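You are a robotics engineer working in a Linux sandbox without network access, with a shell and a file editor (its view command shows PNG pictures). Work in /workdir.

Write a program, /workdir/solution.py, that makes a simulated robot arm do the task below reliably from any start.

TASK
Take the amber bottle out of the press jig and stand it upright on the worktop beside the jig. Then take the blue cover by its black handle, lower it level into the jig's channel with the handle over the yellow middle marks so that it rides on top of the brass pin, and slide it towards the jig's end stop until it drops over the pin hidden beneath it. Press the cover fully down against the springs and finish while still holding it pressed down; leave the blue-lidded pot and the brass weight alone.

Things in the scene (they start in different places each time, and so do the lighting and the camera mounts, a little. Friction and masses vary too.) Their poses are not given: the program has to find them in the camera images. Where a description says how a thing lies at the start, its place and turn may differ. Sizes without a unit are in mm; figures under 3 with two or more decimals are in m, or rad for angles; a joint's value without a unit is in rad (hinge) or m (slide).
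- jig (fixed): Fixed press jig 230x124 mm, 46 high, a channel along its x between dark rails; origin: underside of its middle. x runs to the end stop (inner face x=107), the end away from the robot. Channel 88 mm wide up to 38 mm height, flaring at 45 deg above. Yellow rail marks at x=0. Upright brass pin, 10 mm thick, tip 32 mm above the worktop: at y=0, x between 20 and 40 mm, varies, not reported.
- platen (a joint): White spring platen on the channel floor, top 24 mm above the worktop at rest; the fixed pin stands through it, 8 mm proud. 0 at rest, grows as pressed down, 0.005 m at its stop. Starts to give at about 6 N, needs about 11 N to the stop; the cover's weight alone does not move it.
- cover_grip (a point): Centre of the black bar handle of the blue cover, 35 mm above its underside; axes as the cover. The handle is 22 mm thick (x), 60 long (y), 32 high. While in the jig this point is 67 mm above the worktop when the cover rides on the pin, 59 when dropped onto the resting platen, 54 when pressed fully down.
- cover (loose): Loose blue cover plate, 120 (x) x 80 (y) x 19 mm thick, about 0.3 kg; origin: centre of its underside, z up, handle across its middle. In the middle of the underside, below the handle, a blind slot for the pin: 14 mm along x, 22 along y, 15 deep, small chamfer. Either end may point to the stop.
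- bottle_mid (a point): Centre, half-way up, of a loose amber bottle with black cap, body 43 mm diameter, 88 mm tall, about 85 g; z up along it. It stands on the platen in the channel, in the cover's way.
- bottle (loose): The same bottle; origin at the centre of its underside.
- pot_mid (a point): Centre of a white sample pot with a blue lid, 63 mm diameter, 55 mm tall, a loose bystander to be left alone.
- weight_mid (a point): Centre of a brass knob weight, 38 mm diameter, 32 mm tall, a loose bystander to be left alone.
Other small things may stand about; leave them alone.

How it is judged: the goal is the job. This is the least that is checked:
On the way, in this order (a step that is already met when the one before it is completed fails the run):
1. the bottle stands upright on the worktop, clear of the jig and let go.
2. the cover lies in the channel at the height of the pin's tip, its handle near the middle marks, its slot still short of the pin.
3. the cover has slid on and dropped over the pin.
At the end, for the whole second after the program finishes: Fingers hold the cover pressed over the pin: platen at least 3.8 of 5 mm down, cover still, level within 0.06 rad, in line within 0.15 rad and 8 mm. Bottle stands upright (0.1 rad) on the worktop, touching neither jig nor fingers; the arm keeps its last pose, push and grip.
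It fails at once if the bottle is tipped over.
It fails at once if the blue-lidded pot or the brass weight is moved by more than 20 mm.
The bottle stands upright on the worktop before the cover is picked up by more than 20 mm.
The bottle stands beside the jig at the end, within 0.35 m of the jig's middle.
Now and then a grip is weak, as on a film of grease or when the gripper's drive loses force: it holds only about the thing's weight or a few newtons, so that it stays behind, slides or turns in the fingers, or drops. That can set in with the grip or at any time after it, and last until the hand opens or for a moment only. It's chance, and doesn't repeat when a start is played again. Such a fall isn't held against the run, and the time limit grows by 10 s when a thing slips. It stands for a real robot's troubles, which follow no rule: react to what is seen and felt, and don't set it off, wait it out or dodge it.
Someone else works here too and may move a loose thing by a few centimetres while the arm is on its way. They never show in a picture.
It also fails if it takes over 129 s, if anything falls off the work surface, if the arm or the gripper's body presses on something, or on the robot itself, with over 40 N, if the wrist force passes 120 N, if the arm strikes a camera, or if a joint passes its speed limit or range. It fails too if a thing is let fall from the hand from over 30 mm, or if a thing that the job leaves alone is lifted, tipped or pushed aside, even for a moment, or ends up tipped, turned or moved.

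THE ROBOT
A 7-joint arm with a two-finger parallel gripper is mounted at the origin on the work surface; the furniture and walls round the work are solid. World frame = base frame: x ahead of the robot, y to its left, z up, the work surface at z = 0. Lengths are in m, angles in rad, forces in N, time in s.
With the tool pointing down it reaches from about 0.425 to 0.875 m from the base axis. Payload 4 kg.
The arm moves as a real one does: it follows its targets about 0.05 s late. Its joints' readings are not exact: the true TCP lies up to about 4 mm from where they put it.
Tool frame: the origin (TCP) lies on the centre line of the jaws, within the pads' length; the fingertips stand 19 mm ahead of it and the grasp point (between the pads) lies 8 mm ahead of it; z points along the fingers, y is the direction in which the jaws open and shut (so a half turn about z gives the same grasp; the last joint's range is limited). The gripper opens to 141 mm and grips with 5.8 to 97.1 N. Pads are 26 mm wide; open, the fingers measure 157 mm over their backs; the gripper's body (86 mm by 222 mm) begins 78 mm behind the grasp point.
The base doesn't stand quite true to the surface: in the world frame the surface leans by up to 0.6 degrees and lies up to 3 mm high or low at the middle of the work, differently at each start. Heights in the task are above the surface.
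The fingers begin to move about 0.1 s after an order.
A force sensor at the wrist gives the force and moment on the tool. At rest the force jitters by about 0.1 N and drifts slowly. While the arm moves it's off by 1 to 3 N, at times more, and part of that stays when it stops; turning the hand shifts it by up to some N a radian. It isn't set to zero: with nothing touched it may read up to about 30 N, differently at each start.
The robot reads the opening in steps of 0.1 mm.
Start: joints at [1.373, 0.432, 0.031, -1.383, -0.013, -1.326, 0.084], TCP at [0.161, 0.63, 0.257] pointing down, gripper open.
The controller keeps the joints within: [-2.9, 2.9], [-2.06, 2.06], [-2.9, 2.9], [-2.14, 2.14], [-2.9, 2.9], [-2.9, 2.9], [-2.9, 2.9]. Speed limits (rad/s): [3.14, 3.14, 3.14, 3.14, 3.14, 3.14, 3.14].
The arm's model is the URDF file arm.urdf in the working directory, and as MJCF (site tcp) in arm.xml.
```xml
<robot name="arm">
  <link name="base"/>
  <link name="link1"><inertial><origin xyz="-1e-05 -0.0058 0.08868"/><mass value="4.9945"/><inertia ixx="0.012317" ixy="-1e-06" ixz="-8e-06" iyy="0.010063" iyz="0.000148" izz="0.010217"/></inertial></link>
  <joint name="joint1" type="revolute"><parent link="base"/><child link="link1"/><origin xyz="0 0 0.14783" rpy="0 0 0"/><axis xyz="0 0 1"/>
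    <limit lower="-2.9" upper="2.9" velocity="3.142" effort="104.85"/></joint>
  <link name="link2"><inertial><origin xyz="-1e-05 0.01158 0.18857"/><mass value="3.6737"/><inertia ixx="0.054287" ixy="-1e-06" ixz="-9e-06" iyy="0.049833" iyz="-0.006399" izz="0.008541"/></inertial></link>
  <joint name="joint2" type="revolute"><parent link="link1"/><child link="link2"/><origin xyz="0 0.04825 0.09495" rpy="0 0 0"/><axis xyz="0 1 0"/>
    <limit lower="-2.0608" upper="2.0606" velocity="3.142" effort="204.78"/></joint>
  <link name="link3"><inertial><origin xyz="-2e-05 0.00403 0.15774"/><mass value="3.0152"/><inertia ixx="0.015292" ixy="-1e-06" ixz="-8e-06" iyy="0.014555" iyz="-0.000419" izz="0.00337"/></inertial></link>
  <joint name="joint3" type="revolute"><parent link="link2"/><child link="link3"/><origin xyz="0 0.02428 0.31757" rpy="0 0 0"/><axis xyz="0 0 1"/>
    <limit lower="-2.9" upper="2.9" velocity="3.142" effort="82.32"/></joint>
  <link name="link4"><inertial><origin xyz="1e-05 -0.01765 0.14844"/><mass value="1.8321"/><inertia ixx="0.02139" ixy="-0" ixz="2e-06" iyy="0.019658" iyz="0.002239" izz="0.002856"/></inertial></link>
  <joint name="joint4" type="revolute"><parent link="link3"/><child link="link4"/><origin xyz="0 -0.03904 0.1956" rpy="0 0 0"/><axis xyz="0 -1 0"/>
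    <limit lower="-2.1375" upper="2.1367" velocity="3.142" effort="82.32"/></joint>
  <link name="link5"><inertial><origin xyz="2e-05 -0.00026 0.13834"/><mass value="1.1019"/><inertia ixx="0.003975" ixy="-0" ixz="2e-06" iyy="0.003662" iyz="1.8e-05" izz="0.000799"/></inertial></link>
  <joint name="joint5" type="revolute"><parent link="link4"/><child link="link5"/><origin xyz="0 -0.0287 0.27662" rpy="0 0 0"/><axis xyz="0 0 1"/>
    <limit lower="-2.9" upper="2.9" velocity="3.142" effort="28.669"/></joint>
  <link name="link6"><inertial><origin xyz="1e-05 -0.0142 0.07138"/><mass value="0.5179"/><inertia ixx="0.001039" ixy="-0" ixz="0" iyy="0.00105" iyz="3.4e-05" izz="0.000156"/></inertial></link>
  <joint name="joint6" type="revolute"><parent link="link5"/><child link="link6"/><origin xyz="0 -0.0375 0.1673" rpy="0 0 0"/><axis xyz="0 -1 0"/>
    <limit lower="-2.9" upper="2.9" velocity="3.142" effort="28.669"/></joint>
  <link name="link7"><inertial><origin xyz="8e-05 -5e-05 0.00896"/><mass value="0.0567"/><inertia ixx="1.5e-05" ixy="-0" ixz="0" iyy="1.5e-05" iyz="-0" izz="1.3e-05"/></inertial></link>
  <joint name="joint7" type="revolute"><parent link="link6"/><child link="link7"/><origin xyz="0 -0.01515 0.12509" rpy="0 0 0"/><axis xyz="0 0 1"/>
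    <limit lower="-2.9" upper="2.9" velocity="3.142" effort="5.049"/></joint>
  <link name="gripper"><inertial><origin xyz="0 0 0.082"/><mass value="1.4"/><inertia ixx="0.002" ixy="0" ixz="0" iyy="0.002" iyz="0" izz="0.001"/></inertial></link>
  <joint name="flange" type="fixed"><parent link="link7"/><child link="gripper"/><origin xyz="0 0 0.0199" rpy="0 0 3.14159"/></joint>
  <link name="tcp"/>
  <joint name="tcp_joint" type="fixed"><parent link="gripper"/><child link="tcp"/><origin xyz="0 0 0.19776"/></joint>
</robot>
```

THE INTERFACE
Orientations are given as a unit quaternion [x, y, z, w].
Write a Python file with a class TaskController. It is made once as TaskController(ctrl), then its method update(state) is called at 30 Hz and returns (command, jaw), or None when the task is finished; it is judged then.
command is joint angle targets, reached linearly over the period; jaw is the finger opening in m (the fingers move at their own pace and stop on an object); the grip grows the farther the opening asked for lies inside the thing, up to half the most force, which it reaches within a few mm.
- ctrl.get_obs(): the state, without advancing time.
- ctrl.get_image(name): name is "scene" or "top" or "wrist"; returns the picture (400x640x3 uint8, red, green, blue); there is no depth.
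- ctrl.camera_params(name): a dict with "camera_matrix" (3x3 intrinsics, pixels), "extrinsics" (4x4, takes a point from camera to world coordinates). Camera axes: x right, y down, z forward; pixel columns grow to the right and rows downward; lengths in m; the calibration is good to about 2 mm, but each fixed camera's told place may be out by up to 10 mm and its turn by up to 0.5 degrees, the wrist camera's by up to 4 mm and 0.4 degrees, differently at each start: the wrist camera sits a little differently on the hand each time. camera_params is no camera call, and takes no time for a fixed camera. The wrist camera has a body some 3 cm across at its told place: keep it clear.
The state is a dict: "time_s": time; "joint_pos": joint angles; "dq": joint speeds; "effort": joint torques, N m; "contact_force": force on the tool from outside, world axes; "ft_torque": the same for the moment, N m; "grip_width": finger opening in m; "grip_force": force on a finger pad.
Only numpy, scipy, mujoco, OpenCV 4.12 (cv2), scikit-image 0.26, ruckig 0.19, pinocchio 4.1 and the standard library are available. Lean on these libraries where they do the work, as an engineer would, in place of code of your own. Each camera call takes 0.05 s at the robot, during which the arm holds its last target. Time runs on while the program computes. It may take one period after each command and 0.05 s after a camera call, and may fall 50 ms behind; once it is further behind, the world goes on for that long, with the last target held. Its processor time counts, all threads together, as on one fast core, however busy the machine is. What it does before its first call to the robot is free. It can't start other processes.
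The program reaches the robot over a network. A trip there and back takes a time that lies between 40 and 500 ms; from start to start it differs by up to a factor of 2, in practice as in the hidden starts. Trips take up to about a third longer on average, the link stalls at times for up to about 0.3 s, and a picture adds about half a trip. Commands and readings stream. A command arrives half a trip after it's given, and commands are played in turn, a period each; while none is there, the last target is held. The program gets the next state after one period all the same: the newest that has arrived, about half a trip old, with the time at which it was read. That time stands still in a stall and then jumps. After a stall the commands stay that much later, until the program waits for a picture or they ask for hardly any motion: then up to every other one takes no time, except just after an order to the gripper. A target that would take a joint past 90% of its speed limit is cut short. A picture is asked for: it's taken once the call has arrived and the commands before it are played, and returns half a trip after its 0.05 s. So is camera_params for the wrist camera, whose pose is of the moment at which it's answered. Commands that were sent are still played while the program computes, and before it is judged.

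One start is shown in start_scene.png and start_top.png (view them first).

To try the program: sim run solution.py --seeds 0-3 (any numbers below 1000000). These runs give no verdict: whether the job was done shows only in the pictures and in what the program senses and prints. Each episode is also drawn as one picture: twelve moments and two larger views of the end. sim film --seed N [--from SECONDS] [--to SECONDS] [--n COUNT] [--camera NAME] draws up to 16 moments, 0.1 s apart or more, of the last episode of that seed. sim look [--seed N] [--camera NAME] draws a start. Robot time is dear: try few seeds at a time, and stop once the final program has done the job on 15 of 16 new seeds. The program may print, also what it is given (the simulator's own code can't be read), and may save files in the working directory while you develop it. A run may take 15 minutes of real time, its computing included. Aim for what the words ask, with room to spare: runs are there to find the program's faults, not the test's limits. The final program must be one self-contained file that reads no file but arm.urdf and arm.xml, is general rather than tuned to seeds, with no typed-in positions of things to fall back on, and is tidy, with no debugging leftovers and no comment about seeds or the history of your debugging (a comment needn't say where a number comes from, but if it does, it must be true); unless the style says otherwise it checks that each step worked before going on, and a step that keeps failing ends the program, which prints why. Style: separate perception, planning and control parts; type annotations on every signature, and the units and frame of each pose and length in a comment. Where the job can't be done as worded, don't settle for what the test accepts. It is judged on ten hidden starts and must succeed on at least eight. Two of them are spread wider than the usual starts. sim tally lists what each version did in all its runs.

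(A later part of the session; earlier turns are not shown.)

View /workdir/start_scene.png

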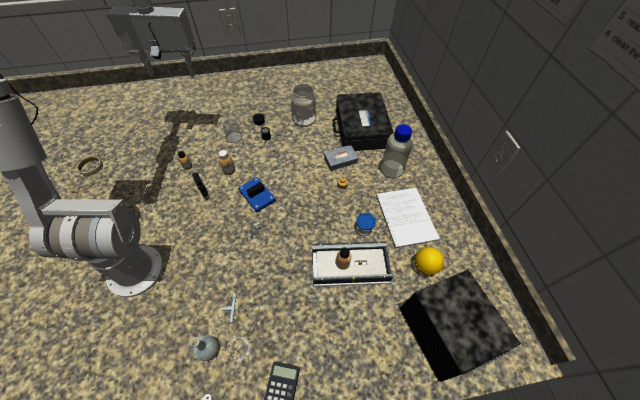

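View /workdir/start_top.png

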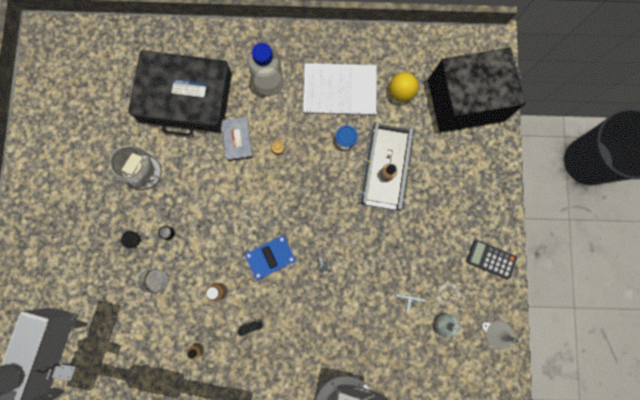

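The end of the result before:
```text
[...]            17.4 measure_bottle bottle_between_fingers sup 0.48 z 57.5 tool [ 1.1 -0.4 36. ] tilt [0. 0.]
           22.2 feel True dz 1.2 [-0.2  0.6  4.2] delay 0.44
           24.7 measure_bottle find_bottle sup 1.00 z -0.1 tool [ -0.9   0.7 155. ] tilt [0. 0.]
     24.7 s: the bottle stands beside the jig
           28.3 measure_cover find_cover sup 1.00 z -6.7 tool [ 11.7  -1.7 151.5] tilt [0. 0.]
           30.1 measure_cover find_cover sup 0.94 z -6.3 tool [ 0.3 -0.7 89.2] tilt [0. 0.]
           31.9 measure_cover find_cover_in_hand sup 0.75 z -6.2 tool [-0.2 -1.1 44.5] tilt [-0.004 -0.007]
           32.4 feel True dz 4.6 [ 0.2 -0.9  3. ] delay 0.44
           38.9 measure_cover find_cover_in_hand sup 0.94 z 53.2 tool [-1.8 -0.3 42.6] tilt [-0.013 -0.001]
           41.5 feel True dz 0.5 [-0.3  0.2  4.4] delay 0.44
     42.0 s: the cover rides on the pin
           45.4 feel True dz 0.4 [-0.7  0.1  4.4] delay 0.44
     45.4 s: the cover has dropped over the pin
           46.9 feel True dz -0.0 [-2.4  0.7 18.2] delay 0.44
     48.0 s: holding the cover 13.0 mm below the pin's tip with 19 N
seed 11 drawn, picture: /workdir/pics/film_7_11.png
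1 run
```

```bash
cd /workdir; python3 dev/show.py 43 18 20.2 3; echo; python3 dev/show.py 23 18 19 3; echo; python3 dev/show.py 11 31.9 33.6 1;echo;  python3 dev/show.py 43 37.5 38.8 2
```

View /workdir/pics/film_5_43.png

```text
18.07 [-25.7  -1.3  60.0] [-25.5  -1.2  60.1] [-0.3 -0.4  0.0] 75.8 0 set_jaw
18.17 [-25.7  -1.3  60.0] [-25.6  -1.1  60.0] [-0.3 -0.5 -0.2] 62.7 0 set_jaw
18.27 [-25.7  -1.3  60.0] [-25.7  -1.1  60.0] [-0.3 -0.2  0.1] 47.3 0 set_jaw
18.38 [-25.7  -1.3  60.0] [-25.6  -1.1  59.9] [-0.3 -0.3  0.5] 41.7 49 set_jaw
18.48 [-25.7  -1.3  60.0] [-25.6  -1.1  60.0] [-0.2 -0.2  0.2] 41.7 49 set_jaw
18.57 [-25.7  -1.3  60.0] [-25.6  -1.1  60.0] [ 0.2 -0.4 -0.2] 42.0 20 set_jaw
18.68 [-25.7  -1.3  60.0] [-25.6  -1.1  59.9] [-0.1 -0.4 -0.0] 42.1 19 set_jaw
18.77 [-25.7  -1.3  60.0] [-25.6  -1.1  60.0] [-0.0 -0.4 -0.1] 42.1 19 set_jaw
18.88 [-25.7  -1.3  60.0] [-25.6  -1.1  60.0] [-0.0 -0.4 -0.1] 42.1 19 set_jaw
18.98 [-25.7  -1.3  60.0] [-25.6  -1.1  59.9] [-0.0 -0.4 -0.1] 42.1 19 wait
19.07 [-25.7  -1.3  60.0] [-25.6  -1.1  59.9] [ 0.0 -0.4 -0.1] 42.1 19 wait
19.18 [-25.7  -1.3  60.0] [-25.6  -1.1  60.0] [ 0.1 -0.4 -0.0] 42.1 19 wait
19.27 [-25.7  -1.3  60.0] [-25.6  -1.1  59.9] [-0.0 -0.4 -0.1] 42.1 19 wait
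19.38 [-25.7  -1.3  60.0] [-25.6  -1.1  59.9] [-0.0 -0.4  0.1] 48.7 0 wait
19.48 [-25.7  -1.3  60.0] [-25.6  -1.1  60.0] [-0.3 -0.3  0.1] 53.4 0 wait
19.58 [-25.7  -1.3  60.0] [-25.6  -1.1  60.0] [-0.1 -0.3  0.2] 54.0 0 wait
19.67 [-25.7  -1.3  60.0] [-25.6  -1.1  60.0] [-0.1 -0.4  0.1] 54.0 0 wait
19.77 [-25.7  -1.3  60.0] [-25.6  -1.1  59.9] [-0.1 -0.4  0.1] 54.0 0 wait
19.88 [-25.7  -1.3  60.0] [-25.7  -1.1  59.9] [-0.1 -0.4  0.0] 54.0 0 wait
19.98 [-25.7  -1.3  60.0] [-25.6  -1.1  59.9] [-0.1 -0.3  0.0] 47.3 0 wait
20.07 [-25.7  -1.3  60.0] [-25.7  -1.1  60.0] [-0.3 -0.3  0.4] 41.7 49 wait
20.18 [-25.7  -1.3  60.0] [-25.7  -1.1  60.0] [-0.2 -0.4  0.3] 41.7 49 set_jaw

18.01 [-26.2   1.8  60.0] [-26.1   1.8  60.1] [ 0.2  0.1  0.2] 69.8 0 set_jaw
18.11 [-26.2   1.8  60.0] [-26.1   1.8  60.1] [ 0.2  0.1  0.2] 55.6 0 set_jaw
18.22 [-26.2   1.8  60.0] [-26.2   1.8  60.0] [ 0.2 -0.1  0.7] 41.7 49 set_jaw
18.32 [-26.2   1.8  60.0] [-26.2   1.8  60.0] [ 0.3  0.1  0.6] 41.7 49 set_jaw
18.42 [-26.2   1.8  60.0] [-26.2   1.8  60.1] [ 0.2  0.2  0.4] 41.7 38 set_jaw
18.51 [-26.2   1.8  60.0] [-26.2   1.8  60.0] [ 0.4  0.2  0.4] 42.0 22 set_jaw
18.61 [-26.2   1.8  60.0] [-26.2   1.8  60.1] [ 0.4  0.2  0.3] 42.0 21 wait
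18.72 [-26.2   1.8  60.0] [-26.2   1.8  60.0] [ 0.4  0.1  0.3] 42.0 21 wait
18.82 [-26.2   1.8  60.0] [-26.2   1.8  60.0] [ 0.4  0.1  0.4] 42.0 21 wait
18.91 [-26.2   1.8  60.0] [-26.2   1.8  60.1] [ 0.5  0.1  0.3] 42.0 21 wait

31.93 [-167.6  214.6   37.3] [-167.7  214.6   38.4] [ 0.0  0.0  0.1] 104.1 0 feel_down
31.96 [-167.6  214.6   36.8] [-167.7  214.6   38.4] [ 0.1  0.1  0.1] 104.1 0 feel_down
32.00 [-167.6  214.6   36.3] [-167.7  214.6   38.4] [ 0.2 -0.0  0.1] 104.1 0 feel_down
32.04 [-167.6  214.6   35.7] [-167.7  214.6   38.4] [ 0.0  0.1  0.1] 104.1 0 feel_down
32.07 [-167.6  214.6   35.2] [-167.7  214.6   38.4] [ 0.0  0.0 -0.0] 104.1 0 feel_down
32.09 [-167.6  214.6   34.7] [-167.7  214.6   38.4] [ 0.0  0.1  0.1] 104.1 0 feel_down
32.13 [-167.6  214.6   34.1] [-167.7  214.6   38.4] [ 0.1  0.0  0.1] 104.1 0 feel_down
32.17 [-167.6  214.6   34.0] [-167.7  214.6   38.4] [ 0.1  0.0  0.1] 104.1 0 feel_down
32.20 [-167.6  214.6   33.8] [-167.7  214.6   38.3] [-0.2 -0.1  0.8] 104.1 0 feel_down
32.22 [-167.6  214.6   33.7] [-167.6  214.6   38.2] [ 0.0  0.0  0.7] 104.1 0 feel_down
32.27 [-167.6  214.6   33.5] [-167.6  214.5   37.4] [-0.0 -0.4 -0.1] 103.5 0 feel_down
32.30 [-167.6  214.6   33.4] [-167.6  214.6   36.9] [-0.3  0.1  0.2] 100.9 0 feel_down
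32.32 [-167.6  214.6   33.2] [-167.6  214.6   36.7] [ 0.4 -0.0  0.1] 99.2 0 feel_down
32.37 [-167.6  214.6   37.0] [-167.4  214.3   36.0] [ 1.2 -2.4  8.8] 93.1 5 wait
32.40 [-167.6  214.6   37.0] [-167.2  214.0   35.9] [ 0.2 -1.5 14.5] 88.7 7 wait
32.44 [-167.6  214.6   37.0] [-167.0  213.9   35.9] [-0.2 -0.4 19.6] 82.9 10 wait
32.47 [-167.6  214.6   37.0] [-166.9  213.9   35.9] [-1.7 -0.5 22.4] 79.5 11 wait
32.50 [-167.6  214.6   37.0] [-166.7  214.0   35.9] [-1.1 -0.6 20.9] 74.8 11 wait
32.53 [-167.6  214.6   37.0] [-166.6  214.0   35.9] [-1.1 -0.5 21.3] 70.1 11 wait
32.57 [-167.6  214.6   37.0] [-166.5  214.1   35.8] [-1.4 -0.5 22.3] 65.4 11 wait
32.60 [-167.6  214.6   37.0] [-166.3  214.2   35.8] [-1.3 -0.5 23.2] 60.7 12 wait
32.63 [-167.6  214.6   37.0] [-166.2  214.3   35.8] [-1.2 -0.4 24.5] 55.9 12 wait
32.66 [-167.6  214.6   37.0] [-166.1  214.4   35.8] [-0.8 -0.5 22.5] 52.4 11 wait
32.69 [-167.6  214.6   37.0] [-166.2  214.9   36.2] [-0.9  1.2 -2.6] 47.6 0 wait
32.73 [-167.6  214.6   37.0] [-166.4  214.9   36.9] [-0.2  0.2  1.7] 41.5 0 wait
32.77 [-167.6  214.6   37.0] [-166.3  214.9   36.5] [ 0.0  0.1 -1.0] 36.8 0 wait
32.80 [-167.6  214.6   37.0] [-166.2  214.9   36.6] [ 0.2 -0.1  0.4] 32.2 0 wait
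32.83 [-167.6  214.6   37.0] [-166.1  214.9   36.6] [ 0.3 -0.1  0.2] 27.3 0 wait
32.87 [-167.6  214.6   37.0] [-166.3  215.2   36.4] [-0.3  1.3 -0.4] 22.6 0 wait
32.90 [-167.6  214.6   37.0] [-166.5  215.2   36.4] [-0.0  0.2  1.4] 21.8 49 wait
32.93 [-167.6  214.6   37.0] [-166.5  215.2   36.4] [ 0.5  0.4  1.9] 21.8 49 wait
32.97 [-167.6  214.6   37.0] [-166.5  215.2   36.4] [ 0.3  0.8  2.7] 21.8 49 set_jaw
33.00 [-167.6  214.6   37.0] [-166.5  215.2   36.4] [ 0.5  0.7  2.6] 21.8 49 set_jaw
33.03 [-167.6  214.6   37.0] [-166.5  215.2   36.4] [ 0.9  0.9  0.9] 21.8 49 set_jaw
33.07 [-167.6  214.6   37.0] [-166.6  215.1   36.4] [ 0.6  0.6  1.0] 21.8 49 set_jaw
33.10 [-167.6  214.6   37.0] [-166.8  215.0   36.4] [ 0.4  0.5  0.7] 21.8 49 set_jaw
33.13 [-167.6  214.6   37.0] [-167.0  214.8   36.4] [ 0.5  0.4  0.2] 21.8 49 set_jaw
33.17 [-167.6  214.6   37.0] [-167.2  214.7   36.5] [ 0.7  0.6  0.1] 21.8 49 set_jaw
33.20 [-167.6  214.6   37.0] [-167.4  214.6   36.5] [ 0.4  0.7 -0.2] 21.8 49 set_jaw
33.23 [-167.6  214.6   37.0] [-167.5  214.5   36.5] [ 0.4  0.3 -0.5] 21.8 49 set_jaw
33.25 [-167.6  214.6   37.0] [-167.6  214.4   36.5] [ 0.6  0.3 -0.6] 21.8 49 set_jaw
33.30 [-167.6  214.6   37.0] [-167.8  214.4   36.5] [ 0.4  0.3 -1.2] 21.8 49 move
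33.33 [-167.6  214.6   37.4] [-167.8  214.3   36.5] [ 0.3  0.2 -1.3] 21.8 49 move
33.37 [-167.6  214.6   38.2] [-167.9  214.2   36.5] [ 0.3  0.4 -1.5] 21.8 49 move
33.39 [-167.6  214.6   39.7] [-168.0  214.2   36.5] [ 0.4  0.3 -1.7] 21.8 49 move
33.44 [-167.6  214.6   42.1] [-168.1  214.1   36.6] [ 0.3  0.2 -2.0] 21.8 49 move
33.47 [-167.6  214.6   45.2] [-168.1  214.1   36.6] [ 0.3  0.1 -2.1] 21.8 49 move
33.50 [-167.6  214.6   49.2] [-168.1  214.1   36.6] [ 0.3  0.2 -2.2] 21.8 49 move
33.52 [-167.6  214.6   54.1] [-168.2  214.1   36.6] [ 0.4  0.1 -2.3] 21.8 49 move
33.57 [-167.6  214.6   59.6] [-168.2  214.1   36.6] [ 0.2  0.0 -2.4] 21.8 49 move
33.60 [-167.6  214.6   65.9] [-168.2  214.1   36.6] [ 0.3 -0.0 -2.5] 21.8 49 move

37.53 [  55.8  441.9   34.1] [  55.8  441.9   38.3] [ 0.1 -0.1  0.0] 104.1 0 feel_down
37.61 [  55.8  441.9   33.8] [  56.1  441.9   38.1] [ 0.2 -0.2  0.1] 104.1 0 feel_down
37.67 [  55.8  441.9   33.5] [  56.0  442.0   37.1] [-0.0 -0.5 -0.3] 99.2 0 feel_down
37.75 [  55.8  441.9   33.3] [  55.9  442.0   35.8] [ 0.0 -0.4  0.1] 89.7 0 feel_down
37.81 [  55.8  441.9   33.0] [  55.9  442.0   34.9] [-0.5 -0.3  0.0] 81.7 0 feel_down
37.88 [  55.8  441.9   32.7] [  56.1  441.4   34.5] [ 0.5 -1.1  0.8] 71.1 1 feel_down
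37.94 [  55.8  441.9   32.4] [  56.3  441.1   34.5] [ 0.3 -1.7  2.9] 62.8 1 feel_down
38.01 [  55.8  441.9   35.4] [  56.5  441.1   34.4] [ 0.4 -1.7  5.1] 53.4 2 wait
38.08 [  55.8  441.9   35.4] [  56.8  441.7   34.4] [ 0.4  2.0  7.6] 44.0 9 wait
38.13 [  55.8  441.9   35.4] [  56.8  443.7   34.3] [ 0.2 -1.0  8.2] 38.5 5 wait
38.21 [  55.8  441.9   35.4] [  56.8  444.7   34.3] [-0.2 -0.2 10.1] 36.6 10 wait
38.27 [  55.8  441.9   35.4] [  56.8  444.8   34.3] [-0.4 -0.3 10.3] 36.3 10 wait
38.35 [  55.8  441.9   35.4] [  56.7  444.8   34.3] [ 0.4  0.9  7.1] 36.2 11 wait
38.40 [  55.8  441.9   35.4] [  56.5  445.3   34.3] [-0.4  1.4  8.4] 33.9 13 wait
38.48 [  55.8  441.9   35.4] [  56.5  445.4   34.3] [-0.0  2.1  8.0] 25.3 12 wait
38.55 [  55.8  441.9   35.4] [  56.5  445.3   34.3] [-0.1  0.3  7.7] 21.8 56 wait
38.61 [  55.8  441.9   35.4] [  56.5  445.3   34.3] [-0.1  0.4  7.6] 21.8 56 set_jaw
38.67 [  55.8  441.9   35.4] [  56.5  445.3   34.3] [-0.1  0.2  7.7] 21.8 56 set_jaw
38.74 [  55.8  441.9   35.4] [  56.5  445.3   34.3] [-0.1  0.3  7.7] 21.8 56 set_jaw
38.80 [  55.8  441.9   35.4] [  56.5  445.3   34.3] [-0.0  0.4  7.8] 21.8 56 set_jaw
```

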